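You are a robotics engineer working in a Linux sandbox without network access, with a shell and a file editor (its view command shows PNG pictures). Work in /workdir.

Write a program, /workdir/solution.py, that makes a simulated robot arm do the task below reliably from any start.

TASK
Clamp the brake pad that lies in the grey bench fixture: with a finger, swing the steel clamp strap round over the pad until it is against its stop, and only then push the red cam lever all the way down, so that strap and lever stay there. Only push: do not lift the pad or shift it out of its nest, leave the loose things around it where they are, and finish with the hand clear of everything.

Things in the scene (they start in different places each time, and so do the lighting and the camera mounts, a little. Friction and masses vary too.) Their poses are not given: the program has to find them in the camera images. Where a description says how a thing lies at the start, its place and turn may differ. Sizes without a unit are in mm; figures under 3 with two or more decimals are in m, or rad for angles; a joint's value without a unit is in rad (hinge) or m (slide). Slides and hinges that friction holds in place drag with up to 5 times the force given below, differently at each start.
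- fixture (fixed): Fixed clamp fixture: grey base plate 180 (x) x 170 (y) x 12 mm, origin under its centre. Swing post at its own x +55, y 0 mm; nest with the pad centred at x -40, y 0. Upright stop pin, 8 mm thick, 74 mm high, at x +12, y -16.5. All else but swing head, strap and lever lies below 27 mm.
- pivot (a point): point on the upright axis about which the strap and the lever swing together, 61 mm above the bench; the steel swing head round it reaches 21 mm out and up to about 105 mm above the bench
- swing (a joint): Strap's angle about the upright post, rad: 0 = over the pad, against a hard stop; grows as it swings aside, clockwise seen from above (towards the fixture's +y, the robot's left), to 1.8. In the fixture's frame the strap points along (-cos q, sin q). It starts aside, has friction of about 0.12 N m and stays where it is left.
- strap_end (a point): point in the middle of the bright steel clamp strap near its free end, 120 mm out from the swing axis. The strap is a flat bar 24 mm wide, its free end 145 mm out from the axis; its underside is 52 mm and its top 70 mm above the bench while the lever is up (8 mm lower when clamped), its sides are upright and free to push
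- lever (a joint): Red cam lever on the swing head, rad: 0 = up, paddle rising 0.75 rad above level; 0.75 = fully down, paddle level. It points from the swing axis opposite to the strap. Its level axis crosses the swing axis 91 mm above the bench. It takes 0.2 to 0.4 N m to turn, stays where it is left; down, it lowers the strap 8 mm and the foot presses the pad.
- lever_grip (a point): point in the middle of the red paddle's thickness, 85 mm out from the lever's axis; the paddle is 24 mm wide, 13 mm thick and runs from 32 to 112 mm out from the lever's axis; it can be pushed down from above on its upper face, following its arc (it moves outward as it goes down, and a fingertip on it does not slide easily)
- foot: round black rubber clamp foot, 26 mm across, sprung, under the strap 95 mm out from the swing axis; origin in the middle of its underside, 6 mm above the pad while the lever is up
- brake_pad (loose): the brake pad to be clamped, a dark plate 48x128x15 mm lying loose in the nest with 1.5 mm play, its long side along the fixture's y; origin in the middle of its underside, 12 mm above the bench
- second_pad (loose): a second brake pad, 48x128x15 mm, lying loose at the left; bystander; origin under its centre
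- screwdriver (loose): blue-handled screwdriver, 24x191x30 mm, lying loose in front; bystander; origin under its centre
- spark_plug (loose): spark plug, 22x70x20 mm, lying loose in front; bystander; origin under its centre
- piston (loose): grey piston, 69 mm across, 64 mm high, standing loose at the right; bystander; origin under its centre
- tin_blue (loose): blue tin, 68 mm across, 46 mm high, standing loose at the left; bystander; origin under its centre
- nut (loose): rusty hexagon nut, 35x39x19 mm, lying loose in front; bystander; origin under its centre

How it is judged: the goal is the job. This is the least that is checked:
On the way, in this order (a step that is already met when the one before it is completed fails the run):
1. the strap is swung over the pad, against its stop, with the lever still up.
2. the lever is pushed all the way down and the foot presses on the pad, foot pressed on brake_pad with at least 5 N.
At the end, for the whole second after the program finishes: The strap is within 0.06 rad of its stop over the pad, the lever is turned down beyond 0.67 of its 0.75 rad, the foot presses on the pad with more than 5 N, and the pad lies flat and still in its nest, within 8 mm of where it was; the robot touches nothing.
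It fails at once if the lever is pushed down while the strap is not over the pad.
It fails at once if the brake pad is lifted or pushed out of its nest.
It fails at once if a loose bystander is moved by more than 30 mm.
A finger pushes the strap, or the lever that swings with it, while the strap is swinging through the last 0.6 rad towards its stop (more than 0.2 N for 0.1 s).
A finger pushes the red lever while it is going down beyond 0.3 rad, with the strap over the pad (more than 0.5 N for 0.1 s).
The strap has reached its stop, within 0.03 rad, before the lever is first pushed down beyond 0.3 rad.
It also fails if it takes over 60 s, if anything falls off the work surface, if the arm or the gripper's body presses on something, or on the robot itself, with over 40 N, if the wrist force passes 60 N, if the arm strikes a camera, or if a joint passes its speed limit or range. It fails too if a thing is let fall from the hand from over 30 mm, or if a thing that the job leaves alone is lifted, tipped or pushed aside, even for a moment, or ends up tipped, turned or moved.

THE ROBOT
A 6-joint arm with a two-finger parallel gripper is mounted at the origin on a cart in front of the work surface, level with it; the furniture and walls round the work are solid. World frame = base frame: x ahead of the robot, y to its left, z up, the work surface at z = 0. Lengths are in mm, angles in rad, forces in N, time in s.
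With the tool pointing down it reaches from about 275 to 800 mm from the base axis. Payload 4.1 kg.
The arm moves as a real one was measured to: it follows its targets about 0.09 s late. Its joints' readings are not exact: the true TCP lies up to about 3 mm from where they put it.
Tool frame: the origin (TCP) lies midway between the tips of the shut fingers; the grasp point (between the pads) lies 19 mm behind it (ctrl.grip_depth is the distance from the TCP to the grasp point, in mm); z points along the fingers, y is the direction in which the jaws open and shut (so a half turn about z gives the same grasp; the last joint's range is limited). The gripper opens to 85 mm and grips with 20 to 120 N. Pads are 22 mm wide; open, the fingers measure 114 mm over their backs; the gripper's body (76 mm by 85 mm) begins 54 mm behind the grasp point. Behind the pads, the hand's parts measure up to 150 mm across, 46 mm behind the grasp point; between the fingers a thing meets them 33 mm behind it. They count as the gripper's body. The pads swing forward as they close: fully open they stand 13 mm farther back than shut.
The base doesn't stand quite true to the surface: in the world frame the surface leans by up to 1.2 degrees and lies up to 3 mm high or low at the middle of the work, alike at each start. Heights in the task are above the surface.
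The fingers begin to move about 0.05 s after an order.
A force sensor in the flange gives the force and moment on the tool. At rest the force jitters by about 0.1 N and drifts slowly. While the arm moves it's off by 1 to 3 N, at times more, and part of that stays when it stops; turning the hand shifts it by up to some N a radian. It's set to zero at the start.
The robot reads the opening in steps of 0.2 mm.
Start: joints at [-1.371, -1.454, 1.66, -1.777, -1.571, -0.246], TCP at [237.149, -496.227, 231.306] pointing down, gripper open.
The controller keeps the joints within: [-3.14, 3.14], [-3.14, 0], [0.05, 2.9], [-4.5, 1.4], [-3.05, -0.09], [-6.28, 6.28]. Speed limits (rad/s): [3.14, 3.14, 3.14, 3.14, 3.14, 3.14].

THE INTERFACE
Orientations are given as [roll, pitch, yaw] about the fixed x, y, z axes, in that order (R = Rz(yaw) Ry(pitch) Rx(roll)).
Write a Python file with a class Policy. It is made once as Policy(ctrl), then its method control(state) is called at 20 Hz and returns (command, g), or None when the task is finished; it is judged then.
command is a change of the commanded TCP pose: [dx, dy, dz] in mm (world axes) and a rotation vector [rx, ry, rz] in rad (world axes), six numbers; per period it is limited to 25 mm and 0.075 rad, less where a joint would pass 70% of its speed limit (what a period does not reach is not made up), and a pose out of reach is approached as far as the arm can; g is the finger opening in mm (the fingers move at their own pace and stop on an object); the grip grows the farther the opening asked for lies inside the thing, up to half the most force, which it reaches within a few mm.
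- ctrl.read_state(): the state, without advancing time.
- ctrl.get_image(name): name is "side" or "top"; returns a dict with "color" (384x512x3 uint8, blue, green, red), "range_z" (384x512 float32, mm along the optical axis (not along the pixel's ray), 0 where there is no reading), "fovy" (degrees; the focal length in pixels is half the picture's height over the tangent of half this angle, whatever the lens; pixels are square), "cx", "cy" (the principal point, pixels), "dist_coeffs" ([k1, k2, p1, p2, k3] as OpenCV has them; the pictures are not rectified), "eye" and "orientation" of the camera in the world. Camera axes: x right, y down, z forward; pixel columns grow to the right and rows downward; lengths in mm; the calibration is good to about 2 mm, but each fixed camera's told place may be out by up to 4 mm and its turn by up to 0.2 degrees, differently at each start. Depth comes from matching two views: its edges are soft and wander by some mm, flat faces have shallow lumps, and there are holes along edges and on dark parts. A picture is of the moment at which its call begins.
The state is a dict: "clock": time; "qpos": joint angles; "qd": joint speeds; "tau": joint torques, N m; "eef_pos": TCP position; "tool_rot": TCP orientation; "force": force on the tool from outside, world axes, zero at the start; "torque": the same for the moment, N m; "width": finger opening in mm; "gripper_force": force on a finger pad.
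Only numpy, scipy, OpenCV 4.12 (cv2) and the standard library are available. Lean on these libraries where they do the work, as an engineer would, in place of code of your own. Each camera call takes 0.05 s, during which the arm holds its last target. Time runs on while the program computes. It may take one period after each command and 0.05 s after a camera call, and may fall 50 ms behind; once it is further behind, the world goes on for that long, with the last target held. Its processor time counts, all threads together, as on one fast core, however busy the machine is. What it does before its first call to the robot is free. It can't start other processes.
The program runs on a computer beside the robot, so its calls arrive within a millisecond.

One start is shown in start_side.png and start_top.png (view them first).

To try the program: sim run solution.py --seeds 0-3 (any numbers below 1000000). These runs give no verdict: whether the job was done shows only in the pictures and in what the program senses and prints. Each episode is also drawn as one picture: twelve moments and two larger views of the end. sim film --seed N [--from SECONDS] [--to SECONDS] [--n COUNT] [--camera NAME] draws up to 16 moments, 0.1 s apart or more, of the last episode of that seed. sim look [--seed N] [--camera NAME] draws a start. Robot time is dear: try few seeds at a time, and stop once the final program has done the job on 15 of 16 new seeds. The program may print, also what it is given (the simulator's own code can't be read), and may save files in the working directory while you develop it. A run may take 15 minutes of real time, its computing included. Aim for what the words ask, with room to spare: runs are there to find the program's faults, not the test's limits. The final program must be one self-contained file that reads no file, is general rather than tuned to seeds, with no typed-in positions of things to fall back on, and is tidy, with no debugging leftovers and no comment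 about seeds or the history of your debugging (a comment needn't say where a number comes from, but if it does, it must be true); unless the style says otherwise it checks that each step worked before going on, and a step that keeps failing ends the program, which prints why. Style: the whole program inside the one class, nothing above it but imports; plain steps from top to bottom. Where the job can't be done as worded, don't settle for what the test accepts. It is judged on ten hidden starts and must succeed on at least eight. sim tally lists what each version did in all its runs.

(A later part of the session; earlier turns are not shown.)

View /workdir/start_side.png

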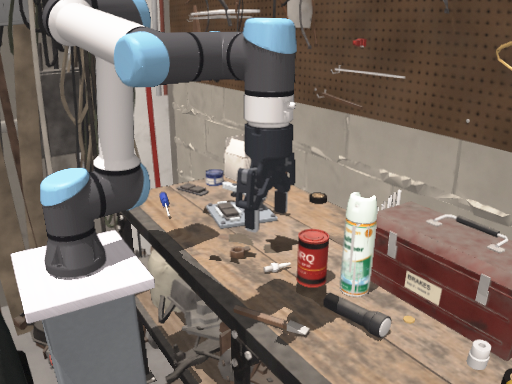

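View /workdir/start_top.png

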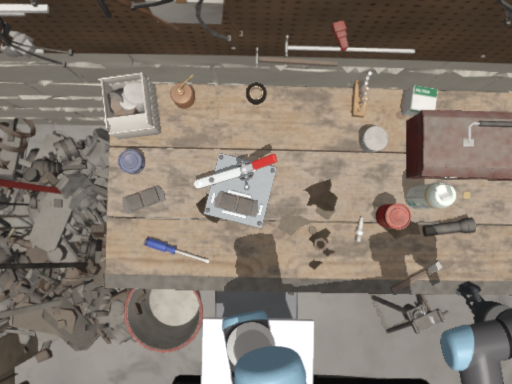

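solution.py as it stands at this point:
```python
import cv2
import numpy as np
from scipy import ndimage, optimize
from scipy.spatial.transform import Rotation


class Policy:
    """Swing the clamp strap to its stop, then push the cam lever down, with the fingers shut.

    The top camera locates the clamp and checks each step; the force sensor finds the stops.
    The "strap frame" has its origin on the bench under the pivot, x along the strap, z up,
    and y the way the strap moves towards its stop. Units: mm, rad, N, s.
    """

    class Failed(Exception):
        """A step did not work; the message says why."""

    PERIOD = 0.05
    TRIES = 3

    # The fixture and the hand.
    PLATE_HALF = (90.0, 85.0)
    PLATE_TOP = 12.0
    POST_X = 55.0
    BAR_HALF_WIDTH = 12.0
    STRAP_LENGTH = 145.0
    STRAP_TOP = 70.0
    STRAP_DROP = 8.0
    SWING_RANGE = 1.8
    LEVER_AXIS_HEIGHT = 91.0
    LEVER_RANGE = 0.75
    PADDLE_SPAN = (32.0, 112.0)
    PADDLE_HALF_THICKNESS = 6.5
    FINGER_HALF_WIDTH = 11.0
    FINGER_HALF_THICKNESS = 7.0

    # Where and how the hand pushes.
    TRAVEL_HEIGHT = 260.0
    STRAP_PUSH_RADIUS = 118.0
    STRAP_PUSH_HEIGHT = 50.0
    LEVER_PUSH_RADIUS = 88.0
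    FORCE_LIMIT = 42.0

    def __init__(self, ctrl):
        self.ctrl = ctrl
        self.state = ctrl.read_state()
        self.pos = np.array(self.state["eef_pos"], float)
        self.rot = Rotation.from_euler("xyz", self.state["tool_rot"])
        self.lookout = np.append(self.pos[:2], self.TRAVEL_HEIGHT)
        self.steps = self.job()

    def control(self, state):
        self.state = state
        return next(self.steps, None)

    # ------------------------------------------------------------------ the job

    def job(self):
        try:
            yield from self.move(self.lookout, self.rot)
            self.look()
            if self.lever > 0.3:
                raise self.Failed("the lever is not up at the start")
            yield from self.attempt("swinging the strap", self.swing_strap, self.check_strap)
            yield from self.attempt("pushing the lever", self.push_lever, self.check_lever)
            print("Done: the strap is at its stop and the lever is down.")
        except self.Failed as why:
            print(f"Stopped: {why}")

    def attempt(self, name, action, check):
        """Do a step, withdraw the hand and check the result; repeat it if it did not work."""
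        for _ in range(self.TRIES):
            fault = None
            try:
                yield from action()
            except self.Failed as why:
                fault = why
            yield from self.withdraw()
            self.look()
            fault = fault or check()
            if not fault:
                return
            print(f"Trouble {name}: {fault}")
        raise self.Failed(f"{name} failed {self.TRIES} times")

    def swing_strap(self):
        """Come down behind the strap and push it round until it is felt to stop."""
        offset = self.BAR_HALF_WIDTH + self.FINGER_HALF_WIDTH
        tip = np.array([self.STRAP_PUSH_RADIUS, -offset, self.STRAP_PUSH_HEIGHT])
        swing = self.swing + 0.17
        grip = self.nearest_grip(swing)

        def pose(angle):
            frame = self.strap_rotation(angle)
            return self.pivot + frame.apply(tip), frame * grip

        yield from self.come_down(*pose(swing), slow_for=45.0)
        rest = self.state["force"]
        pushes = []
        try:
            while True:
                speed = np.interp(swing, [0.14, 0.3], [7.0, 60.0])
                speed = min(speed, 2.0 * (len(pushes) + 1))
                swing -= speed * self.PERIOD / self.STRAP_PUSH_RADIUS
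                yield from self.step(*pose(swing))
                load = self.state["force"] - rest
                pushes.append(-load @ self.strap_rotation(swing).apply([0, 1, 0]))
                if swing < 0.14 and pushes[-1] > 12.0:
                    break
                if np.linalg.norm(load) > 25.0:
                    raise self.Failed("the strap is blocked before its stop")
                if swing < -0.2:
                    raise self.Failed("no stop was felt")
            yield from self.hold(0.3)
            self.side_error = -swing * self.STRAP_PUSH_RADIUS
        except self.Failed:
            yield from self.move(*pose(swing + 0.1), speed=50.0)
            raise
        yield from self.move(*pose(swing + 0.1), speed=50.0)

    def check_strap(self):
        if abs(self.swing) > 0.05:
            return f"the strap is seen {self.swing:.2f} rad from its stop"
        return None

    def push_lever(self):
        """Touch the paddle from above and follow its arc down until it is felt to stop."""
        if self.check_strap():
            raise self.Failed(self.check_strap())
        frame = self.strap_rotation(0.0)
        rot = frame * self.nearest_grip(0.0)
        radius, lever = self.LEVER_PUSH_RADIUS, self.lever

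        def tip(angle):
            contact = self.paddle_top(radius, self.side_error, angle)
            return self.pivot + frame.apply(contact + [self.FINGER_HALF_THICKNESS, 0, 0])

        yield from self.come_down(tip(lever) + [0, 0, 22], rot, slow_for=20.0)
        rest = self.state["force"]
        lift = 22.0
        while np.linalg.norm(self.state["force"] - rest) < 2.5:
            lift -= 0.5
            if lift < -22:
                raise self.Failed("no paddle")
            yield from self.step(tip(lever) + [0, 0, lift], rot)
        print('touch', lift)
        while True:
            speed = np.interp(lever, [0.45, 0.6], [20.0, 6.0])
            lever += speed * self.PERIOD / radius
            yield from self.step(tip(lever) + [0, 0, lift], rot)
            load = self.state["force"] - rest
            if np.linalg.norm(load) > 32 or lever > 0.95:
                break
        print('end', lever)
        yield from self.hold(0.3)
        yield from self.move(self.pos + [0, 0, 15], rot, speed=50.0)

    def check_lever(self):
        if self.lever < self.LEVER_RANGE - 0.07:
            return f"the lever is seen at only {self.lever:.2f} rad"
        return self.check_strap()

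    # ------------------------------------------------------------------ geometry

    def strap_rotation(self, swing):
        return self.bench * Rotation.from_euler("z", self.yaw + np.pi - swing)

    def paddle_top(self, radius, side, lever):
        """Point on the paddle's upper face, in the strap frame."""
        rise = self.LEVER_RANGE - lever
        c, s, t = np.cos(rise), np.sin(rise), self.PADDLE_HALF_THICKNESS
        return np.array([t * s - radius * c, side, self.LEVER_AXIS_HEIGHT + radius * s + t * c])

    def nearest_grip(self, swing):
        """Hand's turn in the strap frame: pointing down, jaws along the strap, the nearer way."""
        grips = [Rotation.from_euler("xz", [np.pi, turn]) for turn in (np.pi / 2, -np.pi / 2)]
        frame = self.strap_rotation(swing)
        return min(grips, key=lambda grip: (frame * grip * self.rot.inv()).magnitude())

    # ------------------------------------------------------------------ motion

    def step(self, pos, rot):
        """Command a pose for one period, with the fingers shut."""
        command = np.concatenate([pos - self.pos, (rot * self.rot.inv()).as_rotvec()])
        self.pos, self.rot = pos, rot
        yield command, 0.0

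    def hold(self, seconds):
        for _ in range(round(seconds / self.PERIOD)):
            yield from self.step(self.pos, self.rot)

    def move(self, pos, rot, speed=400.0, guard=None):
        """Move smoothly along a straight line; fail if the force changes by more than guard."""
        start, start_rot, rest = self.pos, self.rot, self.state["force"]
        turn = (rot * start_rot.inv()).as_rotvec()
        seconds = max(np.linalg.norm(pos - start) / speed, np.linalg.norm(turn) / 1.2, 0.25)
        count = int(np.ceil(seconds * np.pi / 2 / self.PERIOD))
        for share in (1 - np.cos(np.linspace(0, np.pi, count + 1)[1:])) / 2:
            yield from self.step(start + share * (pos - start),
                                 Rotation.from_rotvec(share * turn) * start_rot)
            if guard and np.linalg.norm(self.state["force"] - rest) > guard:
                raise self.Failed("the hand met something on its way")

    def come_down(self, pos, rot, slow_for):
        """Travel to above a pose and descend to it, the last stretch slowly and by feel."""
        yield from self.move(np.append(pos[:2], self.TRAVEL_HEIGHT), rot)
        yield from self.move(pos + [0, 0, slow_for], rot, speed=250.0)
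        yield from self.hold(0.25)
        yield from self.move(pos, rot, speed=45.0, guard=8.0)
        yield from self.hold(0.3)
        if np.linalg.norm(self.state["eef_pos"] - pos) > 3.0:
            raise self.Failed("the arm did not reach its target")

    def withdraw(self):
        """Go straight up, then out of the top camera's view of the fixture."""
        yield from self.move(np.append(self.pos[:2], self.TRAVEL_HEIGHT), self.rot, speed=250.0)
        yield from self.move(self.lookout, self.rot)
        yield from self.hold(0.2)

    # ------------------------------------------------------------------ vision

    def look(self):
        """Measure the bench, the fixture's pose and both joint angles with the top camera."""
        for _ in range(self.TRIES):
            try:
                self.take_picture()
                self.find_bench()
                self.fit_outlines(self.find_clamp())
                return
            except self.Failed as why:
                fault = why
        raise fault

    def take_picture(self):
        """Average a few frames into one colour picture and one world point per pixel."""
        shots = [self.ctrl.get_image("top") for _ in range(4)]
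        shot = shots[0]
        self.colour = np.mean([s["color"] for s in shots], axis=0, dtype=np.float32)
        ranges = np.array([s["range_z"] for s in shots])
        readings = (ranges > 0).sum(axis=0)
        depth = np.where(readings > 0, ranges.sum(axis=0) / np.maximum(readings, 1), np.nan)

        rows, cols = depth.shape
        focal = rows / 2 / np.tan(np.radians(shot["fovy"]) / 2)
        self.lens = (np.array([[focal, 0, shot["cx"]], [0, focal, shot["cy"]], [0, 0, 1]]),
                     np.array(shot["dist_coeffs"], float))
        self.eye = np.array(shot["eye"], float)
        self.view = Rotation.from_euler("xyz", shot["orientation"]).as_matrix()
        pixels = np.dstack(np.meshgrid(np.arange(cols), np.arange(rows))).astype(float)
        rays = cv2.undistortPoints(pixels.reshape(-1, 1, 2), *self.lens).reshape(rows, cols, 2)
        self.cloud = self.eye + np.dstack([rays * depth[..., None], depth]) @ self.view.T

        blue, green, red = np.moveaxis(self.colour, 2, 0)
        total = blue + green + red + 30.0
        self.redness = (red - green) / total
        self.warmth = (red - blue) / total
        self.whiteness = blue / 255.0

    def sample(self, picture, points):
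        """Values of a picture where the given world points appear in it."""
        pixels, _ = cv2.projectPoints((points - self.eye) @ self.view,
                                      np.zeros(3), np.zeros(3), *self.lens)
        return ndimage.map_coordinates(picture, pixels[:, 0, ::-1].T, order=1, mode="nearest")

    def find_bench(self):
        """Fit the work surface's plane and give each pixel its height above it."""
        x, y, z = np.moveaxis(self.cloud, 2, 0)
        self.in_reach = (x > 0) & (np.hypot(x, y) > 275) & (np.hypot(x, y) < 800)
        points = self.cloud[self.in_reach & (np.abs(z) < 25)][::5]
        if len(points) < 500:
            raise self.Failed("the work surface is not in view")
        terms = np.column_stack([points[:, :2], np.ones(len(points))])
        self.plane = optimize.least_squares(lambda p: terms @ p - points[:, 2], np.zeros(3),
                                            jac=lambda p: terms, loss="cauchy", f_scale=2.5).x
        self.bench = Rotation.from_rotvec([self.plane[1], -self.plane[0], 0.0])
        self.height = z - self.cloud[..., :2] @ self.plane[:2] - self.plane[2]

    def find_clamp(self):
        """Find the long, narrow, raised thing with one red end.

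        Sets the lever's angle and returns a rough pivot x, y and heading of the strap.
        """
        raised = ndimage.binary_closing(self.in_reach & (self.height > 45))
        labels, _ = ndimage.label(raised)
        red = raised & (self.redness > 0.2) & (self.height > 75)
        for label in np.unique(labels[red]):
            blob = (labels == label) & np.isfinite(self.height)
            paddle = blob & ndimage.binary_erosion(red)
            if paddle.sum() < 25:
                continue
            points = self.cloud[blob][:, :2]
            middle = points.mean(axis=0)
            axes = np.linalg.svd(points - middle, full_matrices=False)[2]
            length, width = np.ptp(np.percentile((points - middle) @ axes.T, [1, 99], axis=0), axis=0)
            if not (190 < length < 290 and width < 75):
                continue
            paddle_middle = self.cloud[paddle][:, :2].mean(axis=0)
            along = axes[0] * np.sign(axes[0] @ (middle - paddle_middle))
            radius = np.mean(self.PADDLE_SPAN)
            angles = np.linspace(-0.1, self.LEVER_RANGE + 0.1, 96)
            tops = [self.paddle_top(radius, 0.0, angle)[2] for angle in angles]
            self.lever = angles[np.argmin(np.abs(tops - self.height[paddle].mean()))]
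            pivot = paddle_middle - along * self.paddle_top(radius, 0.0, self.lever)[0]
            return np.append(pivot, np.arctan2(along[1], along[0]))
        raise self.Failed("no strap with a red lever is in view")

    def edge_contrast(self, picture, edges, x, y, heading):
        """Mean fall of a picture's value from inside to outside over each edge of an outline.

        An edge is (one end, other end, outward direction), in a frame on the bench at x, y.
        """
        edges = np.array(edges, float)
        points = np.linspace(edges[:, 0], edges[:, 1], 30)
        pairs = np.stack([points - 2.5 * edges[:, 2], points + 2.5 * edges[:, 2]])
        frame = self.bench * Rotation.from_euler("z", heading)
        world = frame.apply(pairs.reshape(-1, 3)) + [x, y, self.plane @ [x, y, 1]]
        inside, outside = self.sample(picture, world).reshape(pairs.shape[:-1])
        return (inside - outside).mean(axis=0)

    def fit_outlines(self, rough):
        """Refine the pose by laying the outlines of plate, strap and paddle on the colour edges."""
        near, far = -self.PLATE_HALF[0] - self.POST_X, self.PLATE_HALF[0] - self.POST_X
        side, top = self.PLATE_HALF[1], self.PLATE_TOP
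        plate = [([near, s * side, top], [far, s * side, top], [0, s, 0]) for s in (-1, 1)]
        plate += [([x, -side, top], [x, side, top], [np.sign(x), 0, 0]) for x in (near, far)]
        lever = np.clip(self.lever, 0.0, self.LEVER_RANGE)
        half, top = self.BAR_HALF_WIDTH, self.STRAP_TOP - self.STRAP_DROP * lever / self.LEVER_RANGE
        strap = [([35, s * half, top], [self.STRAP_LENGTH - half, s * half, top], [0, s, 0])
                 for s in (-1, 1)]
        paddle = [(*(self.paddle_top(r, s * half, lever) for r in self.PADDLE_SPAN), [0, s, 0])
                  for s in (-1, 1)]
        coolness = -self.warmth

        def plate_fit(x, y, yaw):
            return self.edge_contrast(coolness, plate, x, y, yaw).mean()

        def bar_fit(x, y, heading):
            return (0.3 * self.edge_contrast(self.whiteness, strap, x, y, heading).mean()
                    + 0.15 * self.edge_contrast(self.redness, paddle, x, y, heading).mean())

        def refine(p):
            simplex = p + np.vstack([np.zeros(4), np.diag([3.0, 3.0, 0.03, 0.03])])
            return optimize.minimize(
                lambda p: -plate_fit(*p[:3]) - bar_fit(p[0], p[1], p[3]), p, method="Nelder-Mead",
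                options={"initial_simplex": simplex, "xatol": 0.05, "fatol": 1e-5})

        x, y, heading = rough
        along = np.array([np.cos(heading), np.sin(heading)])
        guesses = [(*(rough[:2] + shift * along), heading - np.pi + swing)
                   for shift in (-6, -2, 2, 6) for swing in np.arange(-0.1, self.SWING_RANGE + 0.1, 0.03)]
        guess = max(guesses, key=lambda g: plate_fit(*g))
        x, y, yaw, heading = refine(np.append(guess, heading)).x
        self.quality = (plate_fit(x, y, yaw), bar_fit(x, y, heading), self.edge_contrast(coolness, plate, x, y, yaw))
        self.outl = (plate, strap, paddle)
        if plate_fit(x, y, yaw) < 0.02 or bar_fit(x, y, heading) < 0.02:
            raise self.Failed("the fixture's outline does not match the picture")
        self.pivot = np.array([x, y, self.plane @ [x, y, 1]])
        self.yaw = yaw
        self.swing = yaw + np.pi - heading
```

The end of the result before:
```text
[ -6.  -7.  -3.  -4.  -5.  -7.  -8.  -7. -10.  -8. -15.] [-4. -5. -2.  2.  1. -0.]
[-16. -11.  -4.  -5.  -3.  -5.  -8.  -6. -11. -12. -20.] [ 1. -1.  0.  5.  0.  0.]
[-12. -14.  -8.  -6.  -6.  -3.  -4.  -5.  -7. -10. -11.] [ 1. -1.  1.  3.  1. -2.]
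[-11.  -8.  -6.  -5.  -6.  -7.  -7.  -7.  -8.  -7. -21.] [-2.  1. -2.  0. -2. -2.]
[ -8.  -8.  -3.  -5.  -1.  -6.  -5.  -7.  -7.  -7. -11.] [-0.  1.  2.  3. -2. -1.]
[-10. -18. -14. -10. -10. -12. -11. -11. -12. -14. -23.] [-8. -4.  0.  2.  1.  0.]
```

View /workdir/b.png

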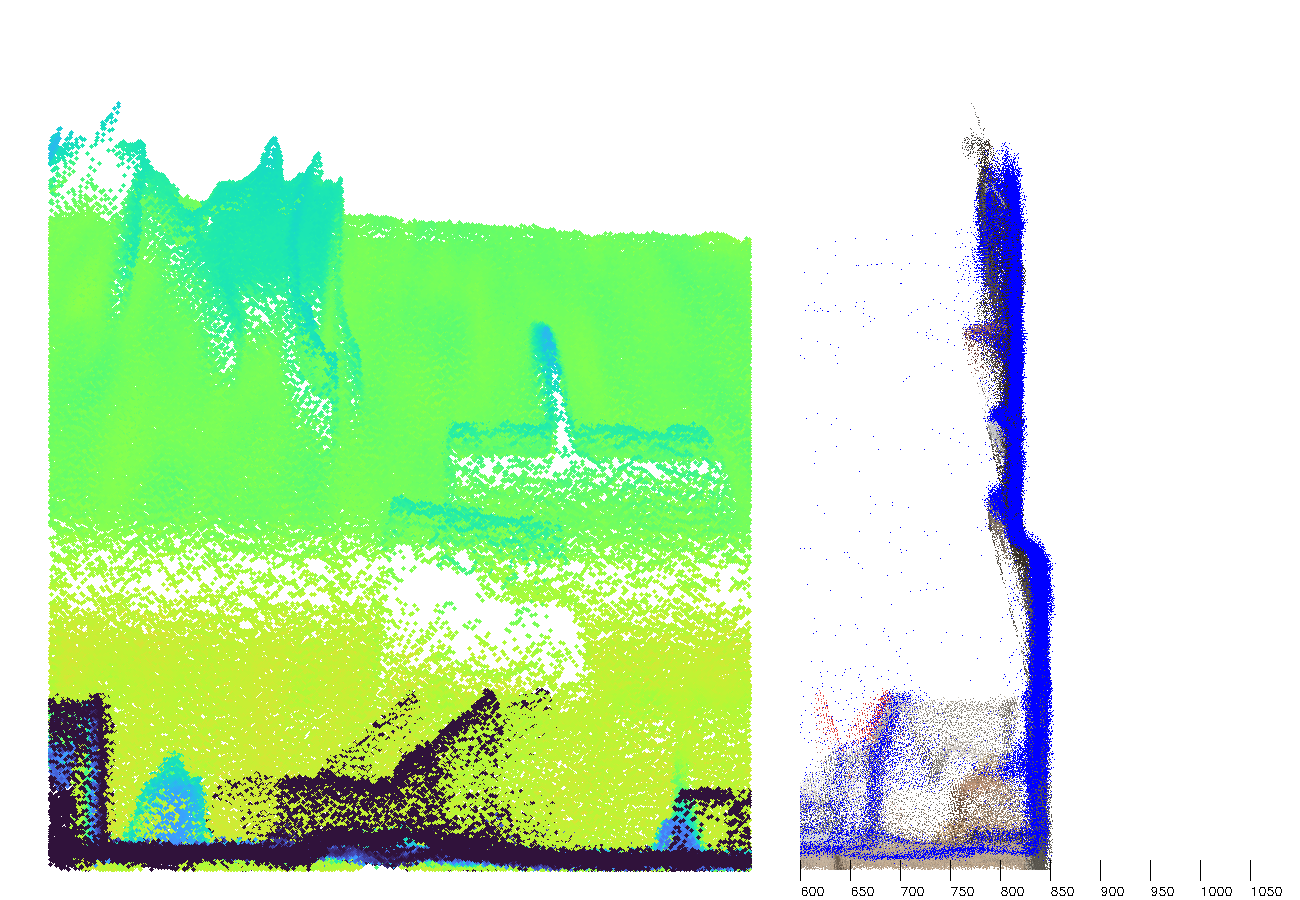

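```bash
cd /workdir; python3 - <<'E'
s=open('solution.py').read()
a=s.index('    def swing_strap'); b=s.index('    def check_strap')
s=s[:a]+'''    def swing_strap(self):
        """Come down behind the strap and push it round until it is felt to stop."""
        touch = [self.STRAP_PUSH_RADIUS, -self.BAR_HALF_WIDTH - self.FINGER_HALF_WIDTH, self.STRAP_TOP]
        swing = self.swing + 0.2
        grip = self.nearest_grip(swing)

        def pose(angle):
            rot = self.hand_rotation(angle, grip)
            overlap = rot.apply([0, 0, self.STRAP_OVERLAP])
            return self.pivot + self.strap_rotation(angle).apply(touch) + overlap, rot

        yield from self.come_down(*pose(swing), slow_for=45.0)
        rest = self.state["force"]
        pushes = []
        while True:
            speed = np.interp(swing, [0.14, 0.3], [6.0, 50.0])
            speed = min(speed, 2.0 * (len(pushes) + 1))
            swing -= speed * self.PERIOD / self.STRAP_PUSH_RADIUS
            yield from self.step(*pose(swing))
            load = self.state["force"] - rest
            self.dbg=(swing,*self.strap_rotation(swing).inv().apply(load))
            pushes.append(-load @ self.strap_rotation(swing).apply([0, 1, 0]))
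            if swing < 0.14 and pushes[-1] > 11.0:
                break
            if np.linalg.norm(load) > 25.0:
                raise self.Failed("the strap is blocked before its stop")
            if swing < -0.2:
                raise self.Failed("no stop was felt")
        yield from self.hold(0.3)
        self.side_error = -swing * self.STRAP_PUSH_RADIUS
        print('side',self.side_error)
        yield from self.move(*pose(swing + 0.1), speed=50.0)

'''+s[b:]
a=s.index('        frame = self.strap_rotation(0.0)'); b=s.index('    def check_lever')
s=s[:a]+'''        frame = self.strap_rotation(0.0)
        rot = self.hand_rotation(0.0, self.nearest_grip(0.0))
        radius, lever = self.LEVER_PUSH_RADIUS, -0.3

        def tip():
            return self.pivot + frame.apply(self.paddle_top(radius, self.side_error*.7, lever))

        yield from self.come_down(tip(), rot, slow_for=20.0)
        rest = self.state["force"]
        while True:
            speed = np.interp(lever, [0.45, 0.6], [20.0, 5.0])
            lever += speed * self.PERIOD / radius
            yield from self.step(tip(), rot)
            load = self.state["force"] - rest
            self.dbg=(lever,*(frame*Rotation.from_euler('y',.75-lever)).inv().apply(load))
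            if np.linalg.norm(load) > 28 or lever > 0.9:
                break
        print('end', lever)
        yield from self.hold(0.3)
        yield from self.move(self.pos + [0, 0, 15], rot, speed=50.0)

'''+s[b:]
s=s.replace('''    def nearest_grip''','''    def hand_rotation(self, swing, grip):
        """The hand turns with the strap and leans to the pad's side, off the wall behind the post."""
        lean = Rotation.from_rotvec(self.LEAN * self.strap_rotation(0.0).apply([0, 1, 0]))
        return lean * self.strap_rotation(swing) * grip

    def nearest_grip''')
s=s.replace("    STRAP_PUSH_HEIGHT = 50.0\n","    STRAP_OVERLAP = 21.0\n    LEAN = 0.35\n")
s=s.replace("self.lever < self.LEVER_RANGE - 0.07","self.lever < 0.55").replace("TRIES = 3","TRIES = 1")
open('solution.py','w').write(s)
E
cat > wrap.txt <<'E'


import pickle, os
_P = Policy
class Policy(_P):
    def __init__(s, ctrl):
        s.log=[]; s.dbg=(0,0,0,0); s.tag=os.urandom(3).hex(); s.n=0; s.shots=[]
        class W:
            read_state=ctrl.read_state
            def get_image(_,n):
                im=ctrl.get_image(n); s.shots.append(im); return im
        super().__init__(W() if 0 else type('W',(),{'read_state':staticmethod(ctrl.read_state),'get_image':W.get_image})())
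    def look(s):
        try: super().look()
        finally:
            pickle.dump({'st':s.state,'top':s.shots[-4:]},open('/workdir/logs/%s_%d.pkl'%(s.tag,s.n),'wb')); s.n+=1
        print('look t=%.1f'%s.state['clock'],s.pivot.round(1),'yaw %.3f swing %.3f lever %.2f'%((s.yaw+np.pi)%(2*np.pi)-np.pi,s.swing,s.lever))
    def control(s,st):
        r=super().control(st)
        s.log.append([st['clock'],*st['eef_pos'],*s.pos,*st['force'],*s.dbg])
        if r is None: np.save('/workdir/logs/%s.npy'%s.tag,np.array(s.log)); print('tag',s.tag)
        return r
E
mkdir -p logs; cat solution.py wrap.txt > dev.py; sim run dev.py --seeds 0-1
```

```text
seed 0: ran (34.36 s, 0.31 s of it while the program computed)
  peaks (forces smoothed over 0.04 s; joint_speed as a share of its limit): {'wrist_N': 31.4, 'joint_speed': 0.35}
  printed:
    look t=0.4 [ 551.  -108.1   -2.7] yaw -0.461 swing 0.986 lever 0.17
    side 3.599566000782149
    look t=17.5 [ 551.7 -108.7   -2.6] yaw -0.462 swing 0.003 lever 0.15
    end 0.7514412002722162
    look t=32.8 [ 551.  -108.1   -2.7] yaw -0.461 swing 0.003 lever 0.77
    Done: the strap is at its stop and the lever is down.
    tag 9136e1
seed 1: ran (37.88 s, 0.17 s of it while the program computed)
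  peaks (forces smoothed over 0.04 s; joint_speed as a share of its limit): {'wrist_N': 30.74, 'joint_speed': 0.34}
  printed:
    look t=0.4 [659.8  57.2  -2.4] yaw 0.147 swing 1.268 lever 0.20
    side 7.104265655418121
    look t=19.9 [659.3  56.9  -2.4] yaw 0.149 swing 0.003 lever 0.14
    end 0.7173502911813074
    look t=36.3 [659.3  56.9  -2.5] yaw 0.149 swing -0.000 lever 0.79
    Done: the strap is at its stop and the lever is down.
    tag df6f35
seed 0 drawn, picture: /workdir/pics/film_8_0.png
seed 1 drawn, picture: /workdir/pics/film_8_1.png
2 run
```

```bash
cd /workdir; cat > pl.py <<'E'
import numpy as np,cv2,sys
rows=[]
for tag in sys.argv[1:]:
    L=np.load(f'logs/{tag}.npy'); d=L[:,10]; act=np.r_[False,np.diff(d)!=0]
    idx=np.where(act)[0]; segs=np.split(idx,np.where(np.diff(idx)>10)[0]+1)
    r=[]
    for s in segs[:2]:
        im=np.full((300,700,3),255,np.uint8); x=L[s,10]; lo,hi=(-.2,1.7) if x[0]>x[-1] else (-.35,.95)
        for g in range(-20,41,10): cv2.line(im,(0,200-g*5),(700,200-g*5),(200,200,200))
        for g in (0,.25,.5,.75): cv2.line(im,(int((g-lo)/(hi-lo)*700),0),(int((g-lo)/(hi-lo)*700),300),(200,200,200))
        for k,c in zip((11,12,13),((0,0,255),(0,150,0),(255,0,0))):
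            cv2.polylines(im,[np.c_[(x-lo)/(hi-lo)*700,200-L[s,k]*5].astype(np.int32)],False,c)
        r.append(im)
        if len(sys.argv)<4:
          np.set_printoptions(precision=2,suppress=True,linewidth=150)
          e=s[-1];print(tag);print(np.c_[L[e-14:e+9,[0,10,11,12,13,7,8,9]],L[e-14:e+9,1:4]-L[e-14:e+9,4:7]])
    while len(r)<2:r.append(r[0]*0)
    rows.append(np.hstack(r))
cv2.imwrite('a.png',np.vstack(rows))
E
python3 pl.py 9136e1 df6f35
```

View /workdir/a.png

View /workdir/pics/film_8_1.png

```text
9136e1
[[ 12.51   0.01  -2.52   2.28  -1.77  -3.76  -4.69  -4.08   0.42   0.92  -0.17]
 [ 12.56   0.    -2.36   2.53  -1.67  -4.01  -4.85  -3.99   0.42   0.92  -0.17]
 [ 12.61   0.    -2.56   2.53  -1.57  -3.82  -4.94  -3.89   0.42   0.9   -0.17]
 [ 12.66  -0.    -2.8    2.4   -1.24  -3.54  -4.92  -3.56   0.41   0.92  -0.17]
 [ 12.71  -0.01  -2.81   2.67  -1.76  -3.63  -5.16  -4.08   0.42   0.92  -0.17]
 [ 12.76  -0.01  -2.53   2.54  -1.44  -3.82  -4.92  -3.75   0.41   0.92  -0.17]
 [ 12.81  -0.01  -2.83   1.73  -1.89  -3.19  -4.32  -4.19   0.42   0.94  -0.17]
 [ 12.86  -0.01  -2.92   2.72  -2.02  -3.54  -5.24  -4.34   0.41   0.93  -0.18]
 [ 12.91  -0.02  -3.17   1.66  -1.94  -2.84  -4.38  -4.25   0.43   0.95  -0.16]
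 [ 12.96  -0.02  -4.72  -0.85  -2.72  -0.36  -2.77  -5.     0.51   1.12  -0.15]
 [ 13.01  -0.02  -6.1   -3.09  -3.65   1.85  -1.29  -5.91   0.6    1.29  -0.13]
 [ 13.06  -0.02  -6.93  -5.45  -4.7    3.6    0.52  -6.93   0.69   1.45  -0.11]
 [ 13.11  -0.03  -7.85  -7.97  -5.57   5.49   2.46  -7.77   0.77   1.63  -0.11]
 [ 13.16  -0.03  -8.87  -9.93  -6.13   7.22   3.84  -8.31   0.88   1.8   -0.08]
 [ 13.21  -0.03  -9.99 -12.06  -7.03   9.12   5.35  -9.18   0.8    1.72  -0.06]
 [ 13.26  -0.03  -9.99 -12.06  -7.03  10.56   6.63 -10.07   0.71   1.68  -0.06]
 [ 13.31  -0.03  -9.99 -12.06  -7.03  11.1    6.86 -10.46   0.7    1.65  -0.03]
 [ 13.36  -0.03  -9.99 -12.06  -7.03  10.91   7.07 -10.48   0.68   1.65  -0.05]
 [ 13.41  -0.03  -9.99 -12.06  -7.03  10.92   6.65 -10.53   0.68   1.65  -0.04]
 [ 13.46  -0.03  -9.99 -12.06  -7.03  10.9    6.94 -10.57   0.67   1.66  -0.04]
 [ 13.51  -0.03  -9.99 -12.06  -7.03  10.97   6.88 -10.36   0.39   1.3   -0.05]
 [ 13.56  -0.03  -9.99 -12.06  -7.03  10.3    6.19 -10.17  -0.41   0.34  -0.08]
 [ 13.61  -0.03  -9.99 -12.06  -7.03   6.91   3.44  -8.7   -1.53  -1.09  -0.13]]
9136e1
[[ 28.06   0.71   3.09   0.41   3.46  -9.13  -6.28   2.49  -0.07   0.07   0.81]
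 [ 28.11   0.71   3.48   0.53   3.19  -9.51  -6.22   2.21  -0.06   0.09   0.81]
 [ 28.16   0.72   3.48   0.36   3.28  -9.43  -6.07   2.32  -0.07   0.08   0.8 ]
 [ 28.21   0.72   3.43   0.12   3.16  -9.27  -5.87   2.21  -0.05   0.08   0.81]
 [ 28.26   0.72   3.83   0.32   2.97  -9.7   -5.88   2.02  -0.05   0.07   0.81]
 [ 28.31   0.73   4.75   0.63   5.47 -10.71  -5.77   4.51  -0.03   0.07   0.86]
 [ 28.36   0.73   5.97   0.41   7.59 -11.74  -5.05   6.63   0.     0.05   0.97]
 [ 28.41   0.73   7.32   0.7    9.4  -13.09  -4.74   8.44   0.04   0.06   1.1 ]
 [ 28.46   0.73   9.06   0.58  10.83 -14.58  -3.88   9.87   0.07   0.04   1.23]
 [ 28.51   0.74  10.17   0.99  12.94 -15.76  -3.8   12.     0.1    0.02   1.38]
 [ 28.56   0.74  11.61   1.29  14.68 -17.16  -3.46  13.77   0.12   0.01   1.49]
 [ 28.61   0.74  13.06   1.17  16.32 -18.38  -2.75  15.44   0.17  -0.     1.65]
 [ 28.66   0.75  14.22   1.21  18.4  -19.4   -2.32  17.56   0.18  -0.01   1.75]
 [ 28.71   0.75  15.98   1.1   19.95 -20.89  -1.49  19.16   0.21  -0.02   1.89]
 [ 28.76   0.75  17.59   1.1   22.21 -22.27  -0.84  21.48   0.26  -0.02   1.77]
 [ 28.81   0.75  17.59   1.1   22.21 -23.56  -0.23  23.16   0.3   -0.05   1.66]
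 [ 28.86   0.75  17.59   1.1   22.21 -24.02   0.08  23.47   0.31  -0.07   1.65]
 [ 28.91   0.75  17.59   1.1   22.21 -24.29  -0.09  23.39   0.32  -0.05   1.63]
 [ 28.96   0.75  17.59   1.1   22.21 -24.14  -0.17  23.09   0.31  -0.03   1.63]
 [ 29.01   0.75  17.59   1.1   22.21 -24.     0.04  23.2    0.32  -0.04   1.64]
 [ 29.06   0.75  17.59   1.1   22.21 -24.29  -0.03  23.35   0.31  -0.05   1.29]
 [ 29.11   0.75  17.59   1.1   22.21 -24.11  -0.52  22.96   0.32  -0.05   0.24]
 [ 29.16   0.75  17.59   1.1   22.21 -21.82  -1.44  19.75   0.25  -0.02  -1.28]]
df6f35
[[ 14.45  -0.02   8.    -7.    -4.2   -8.54  10.68  -2.64  -0.49   1.24  -0.48]
 [ 14.5   -0.03   7.69  -7.21  -4.58  -8.28  10.92  -3.01  -0.49   1.22  -0.47]
 [ 14.55  -0.03   7.5   -7.01  -4.3   -8.08  10.73  -2.73  -0.49   1.24  -0.46]
 [ 14.6   -0.03   7.01  -7.08  -4.34  -7.62  10.86  -2.77  -0.5    1.24  -0.48]
 [ 14.65  -0.03   7.3   -6.76  -3.91  -7.86  10.47  -2.34  -0.49   1.22  -0.47]
 [ 14.7   -0.04   6.86  -6.96  -4.01  -7.48  10.73  -2.44  -0.49   1.23  -0.46]
 [ 14.75  -0.04   7.15  -6.59  -4.1   -7.72  10.29  -2.54  -0.51   1.26  -0.49]
 [ 14.8   -0.04   7.5   -6.96  -4.05  -8.14  10.56  -2.49  -0.53   1.24  -0.51]
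 [ 14.85  -0.04   7.65  -7.26  -3.69  -8.36  10.81  -2.12  -0.53   1.23  -0.5 ]
 [ 14.9   -0.05   7.76  -7.42  -4.09  -8.52  10.92  -2.51  -0.56   1.23  -0.52]
 [ 14.95  -0.05   8.11  -7.18  -3.91  -8.83  10.59  -2.35  -0.57   1.23  -0.53]
 [ 15.    -0.05   7.92  -6.59  -3.82  -8.53  10.03  -2.26  -0.59   1.24  -0.54]
 [ 15.05  -0.06   8.33  -9.81  -3.64  -9.59  13.07  -2.03  -0.6    1.37  -0.54]
 [ 15.1   -0.06   8.21 -10.73  -2.98  -9.69  13.96  -1.35  -0.62   1.55  -0.55]
 [ 15.15  -0.06   8.31 -12.82  -2.95 -10.23  15.96  -1.28  -0.67   1.47  -0.58]
 [ 15.2   -0.06   8.31 -12.82  -2.95 -10.15  17.73  -1.07  -0.68   1.36  -0.59]
 [ 15.25  -0.06   8.31 -12.82  -2.95 -10.28  18.54  -1.22  -0.71   1.35  -0.61]
 [ 15.3   -0.06   8.31 -12.82  -2.95 -10.6   18.48  -1.24  -0.7    1.35  -0.59]
 [ 15.35  -0.06   8.31 -12.82  -2.95 -10.17  18.43  -0.92  -0.7    1.35  -0.6 ]
 [ 15.4   -0.06   8.31 -12.82  -2.95 -10.05  18.42  -1.16  -0.71   1.34  -0.61]
 [ 15.45  -0.06   8.31 -12.82  -2.95 -10.17  18.03  -1.11  -0.72   0.9   -0.6 ]
 [ 15.5   -0.06   8.31 -12.82  -2.95 -10.08  17.68  -1.32  -0.78  -0.33  -0.63]
 [ 15.55  -0.06   8.31 -12.82  -2.95 -10.17  14.4   -1.55  -0.83  -2.16  -0.67]]
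df6f35
[[ 30.66   0.68   4.18  -0.49   3.7   -8.04   6.6    3.25  -0.14  -0.07   0.87]
 [ 30.71   0.68   4.52  -0.7    4.01  -8.42   6.75   3.55  -0.14  -0.09   0.88]
 [ 30.76   0.68   4.26  -0.58   3.38  -8.09   6.69   2.95  -0.15  -0.08   0.87]
 [ 30.81   0.69   4.43  -0.39   4.18  -8.28   6.46   3.75  -0.11  -0.1    0.9 ]
 [ 30.86   0.69   4.33  -0.44   4.37  -8.19   6.52   3.96  -0.14  -0.08   0.86]
 [ 30.91   0.69   5.72  -0.49   6.44  -9.68   6.3    5.95  -0.09  -0.09   1.  ]
 [ 30.96   0.69   7.25  -0.65   8.11 -11.29   6.19   7.55  -0.08  -0.12   1.1 ]
 [ 31.01   0.7    8.79  -0.71   9.87 -12.89   5.98   9.24  -0.04  -0.11   1.24]
 [ 31.06   0.7   10.32  -0.76  11.45 -14.46   5.77  10.76  -0.02  -0.11   1.39]
 [ 31.11   0.7   11.56  -1.14  12.82 -15.77   5.93  12.1   -0.01  -0.1    1.53]
 [ 31.16   0.71  13.09  -1.11  14.47 -17.33   5.63  13.71   0.02  -0.13   1.68]
 [ 31.21   0.71  14.47  -1.52  16.35 -18.79   5.79  15.58   0.04  -0.12   1.82]
 [ 31.26   0.71  16.12  -1.37  18.28 -20.43   5.35  17.47   0.06  -0.15   1.96]
 [ 31.31   0.71  17.63  -1.24  19.75 -21.9    4.97  18.92   0.07  -0.15   2.1 ]
 [ 31.36   0.72  19.08  -1.36  21.53 -23.36   4.84  20.7    0.14  -0.16   2.02]
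 [ 31.41   0.72  19.08  -1.36  21.53 -24.33   4.61  22.19   0.19  -0.15   1.95]
 [ 31.46   0.72  19.08  -1.36  21.53 -25.02   5.06  22.75   0.2   -0.13   1.92]
 [ 31.51   0.72  19.08  -1.36  21.53 -25.25   4.8   22.46   0.19  -0.13   1.9 ]
 [ 31.56   0.72  19.08  -1.36  21.53 -24.9    4.75  22.52   0.2   -0.12   1.93]
 [ 31.61   0.72  19.08  -1.36  21.53 -25.22   4.56  22.46   0.21  -0.15   1.93]
 [ 31.66   0.72  19.08  -1.36  21.53 -25.11   4.64  22.14   0.2   -0.12   1.56]
 [ 31.71   0.72  19.08  -1.36  21.53 -24.77   4.86  21.75   0.21  -0.15   0.52]
 [ 31.76   0.72  19.08  -1.36  21.53 -22.93   5.09  19.1    0.11  -0.12  -1.04]]
```

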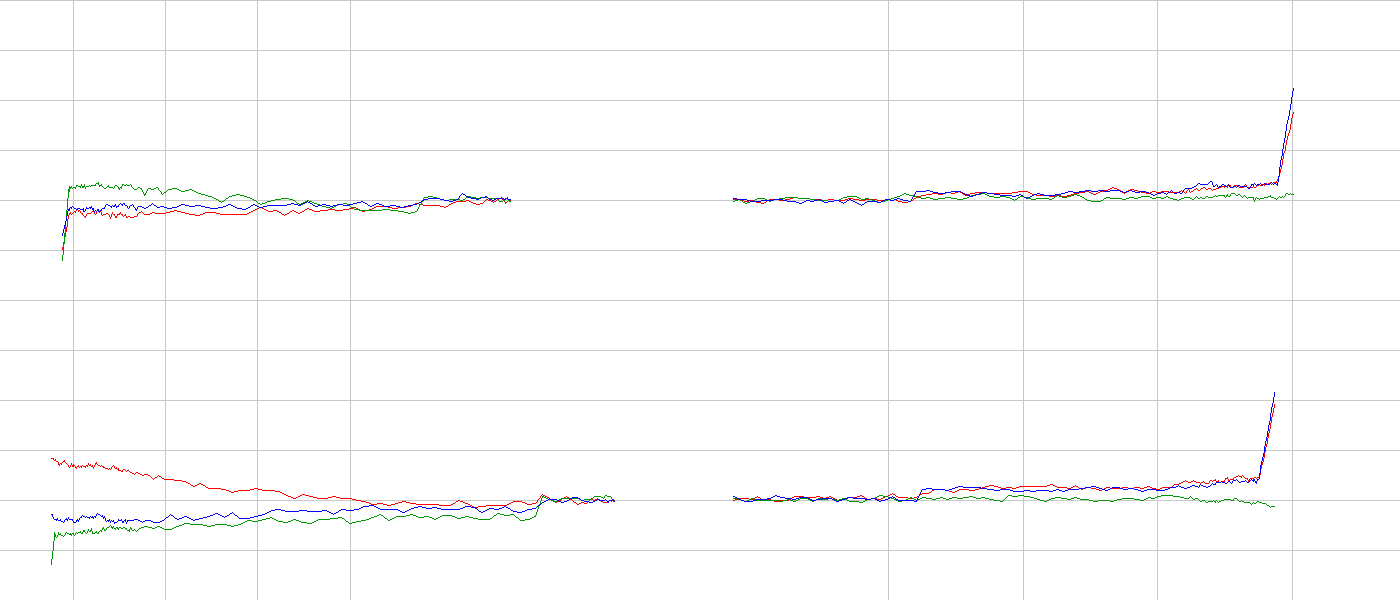

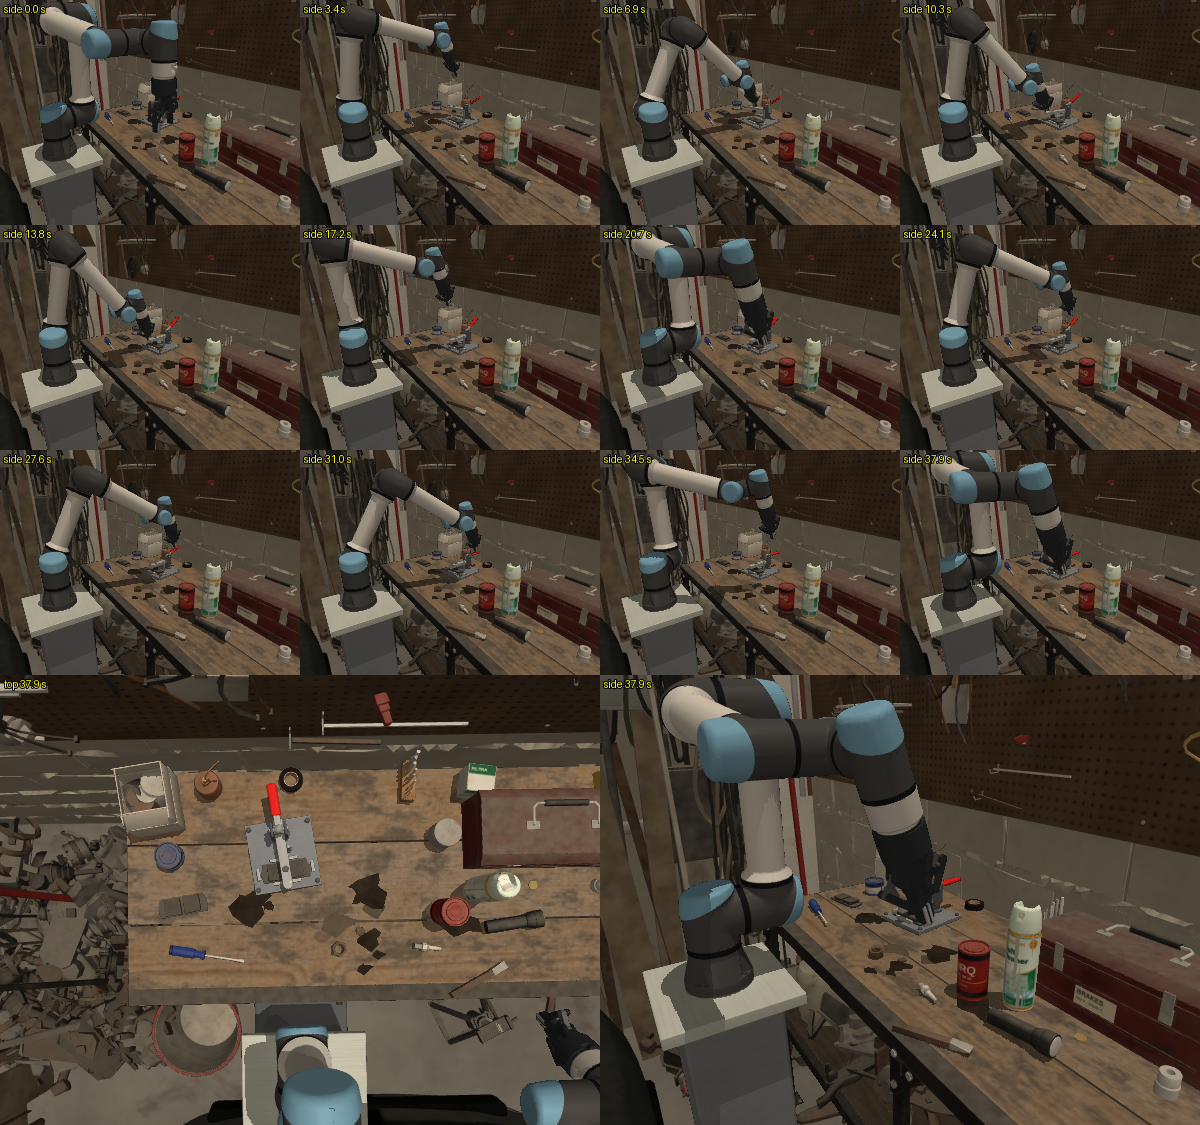

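```bash
cd /workdir; sim film --seed 0 --from 24 --to 29 --n 4 --camera side; sim film --seed 0 --from 8 --to 13.4 --n 4 --camera side;  ls pics
```

```text
picture: /workdir/pics/part_0_0.png
picture: /workdir/pics/part_1_0.png
film_8_0.png
film_8_1.png
part_0_0.png
part_1_0.png
```

View /workdir/pics/part_0_0.png

View /workdir/pics/part_1_0.png

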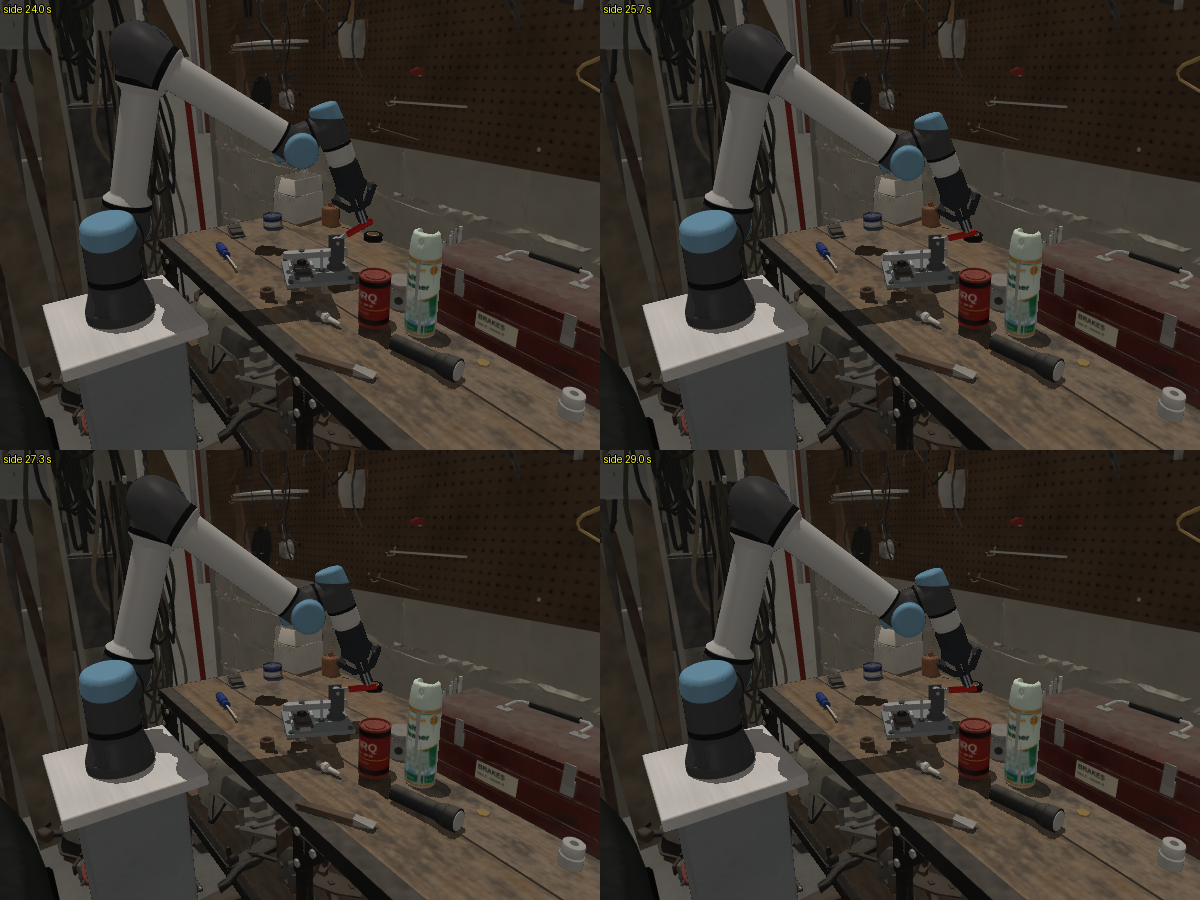

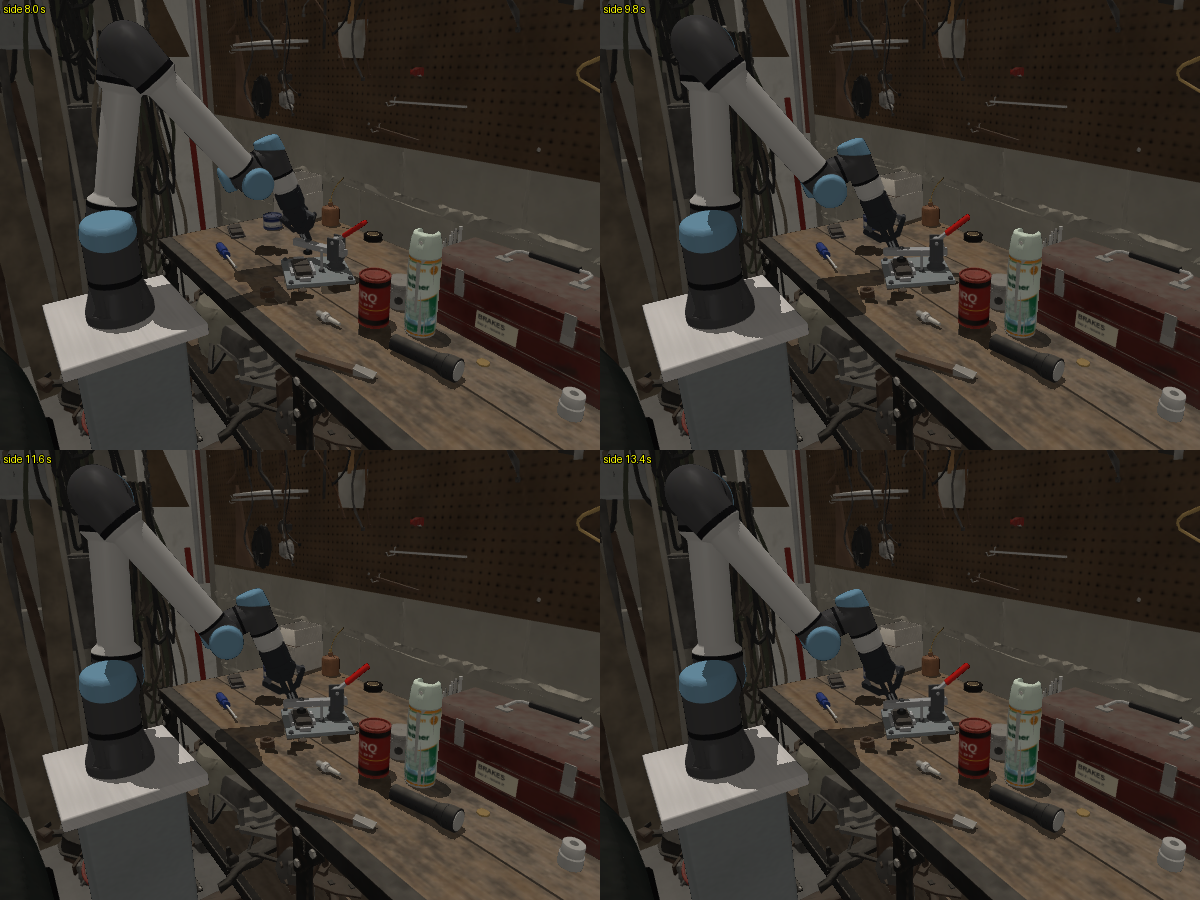

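```bash
cd /workdir; for s in $(seq 10 39); do sim look --seed $s --camera top; done | tail -2; cat > h.py <<'E'
import pickle,glob,numpy as np,cv2
from scipy import ndimage
from solution import *
np.set_printoptions(precision=0,suppress=True,linewidth=200)
class C:
    def __init__(s,d): s.d=d;s.i=0
    def read_state(s): return s.d['st']
    def get_image(s,n): s.i+=1; return s.d[n][s.i%len(s.d[n])]
for f in sorted(glob.glob('data/*.pkl'))[:2]:
    p=Policy(C(pickle.load(open(f,'rb'))));p.look()
    l,n=ndimage.label((p.height>30)&(p.cloud[...,0]>250)&(p.cloud[...,0]<815)&(abs(p.cloud[...,1])<550))
    for i in range(1,n+1):
        m=l==i
        if m.sum()>30: print(m.sum(),p.cloud[m].min(0),p.cloud[m].max(0))
    print()
E
python3 h.py; ls pics
```

```text
picture: /workdir/pics/look_29.png
picture: /workdir/pics/look_30.png
2178 [772. 341. 285.] [815. 549. 719.]
181 [793. 258. 536.] [815. 288. 668.]
3164 [782.  23. 405.] [815. 262. 676.]
146 [ 795. -460.  525.] [ 815. -391.  663.]
342 [ 812. -332.  533.] [ 815. -269.  616.]
31 [814. -17. 589.] [815.  -2. 606.]
103 [813. -68. 555.] [815. -47. 607.]
48 [ 813. -166.  587.] [ 815. -146.  609.]
863 [ 810. -549.  311.] [ 815. -360.  613.]
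1595 [ 769. -332.  319.] [815. -44. 533.]
55 [ 813. -427.  471.] [ 815. -401.  517.]
528 [ 811. -478.  318.] [ 815. -333.  442.]
143 [813.   3. 339.] [815.  44. 428.]
36 [814. 274. 337.] [815. 292. 377.]
166 [795. -74. 270.] [815.   7. 352.]
123 [ 796. -168.  261.] [815. -80. 331.]
2909 [664. 294.  35.] [815. 449. 156.]
386 [758. 199.  33.] [815. 263.  96.]
6010 [ 476. -550.   20.] [ 815. -409.  219.]
190 [ 745. -298.   25.] [ 815. -266.   63.]
460 [570. 286.  35.] [636. 355.  57.]
564 [ 526. -384.   23.] [ 601. -307.   63.]
1049 [ 523. -221.   26.] [586.  35. 156.]
746 [ 419. -432.   22.] [ 496. -329.  114.]
128 [ 411. -550.   20.] [ 434. -475.   29.]
1131 [ 250. -549.  126.] [ 304. -381.  536.]

1731 [772. 339. 291.] [815. 550. 715.]
3131 [782.  39. 412.] [815. 295. 674.]
219 [ 793. -460.  484.] [ 815. -412.  613.]
38 [814. -87. 559.] [815. -72. 587.]
104 [ 813. -297.  536.] [ 815. -262.  574.]
180 [ 813. -236.  459.] [ 815. -184.  557.]
93 [813. 308. 542.] [815. 331. 593.]
1869 [ 769. -327.  263.] [815.  32. 529.]
640 [ 811. -498.  367.] [ 815. -366.  507.]
88 [ 813. -442.  339.] [ 815. -402.  396.]
5721 [ 482. -550.   19.] [ 815. -406.  216.]
2817 [666. 296.  35.] [815. 457. 154.]
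155 [ 760. -300.   23.] [ 815. -264.   67.]
440 [760. 196.  33.] [814. 269. 100.]
999 [ 616. -157.   26.] [720.  73. 159.]
359 [571. 342.  35.] [636. 401.  57.]
499 [ 533. -383.   21.] [ 606. -307.   61.]
675 [ 419. -428.   20.] [ 494. -329.  109.]
176 [ 410. -550.   17.] [ 440. -470.   31.]
1246 [ 250. -547.   68.] [ 304. -372.  542.]

film_8_0.png
film_8_1.png
look_1.png
look_10.png
look_11.png
look_12.png
look_13.png
look_14.png
look_15.png
look_16.png
look_17.png
look_18.png
look_19.png
look_2.png
look_20.png
look_21.png
look_22.png
look_23.png
look_24.png
look_25.png
look_26.png
look_27.png
look_28.png
look_29.png
look_3.png
look_30.png
look_4.png
look_5.png
look_6.png
look_7.png
look_8.png
look_9.png
part_0_0.png
part_1_0.png
```

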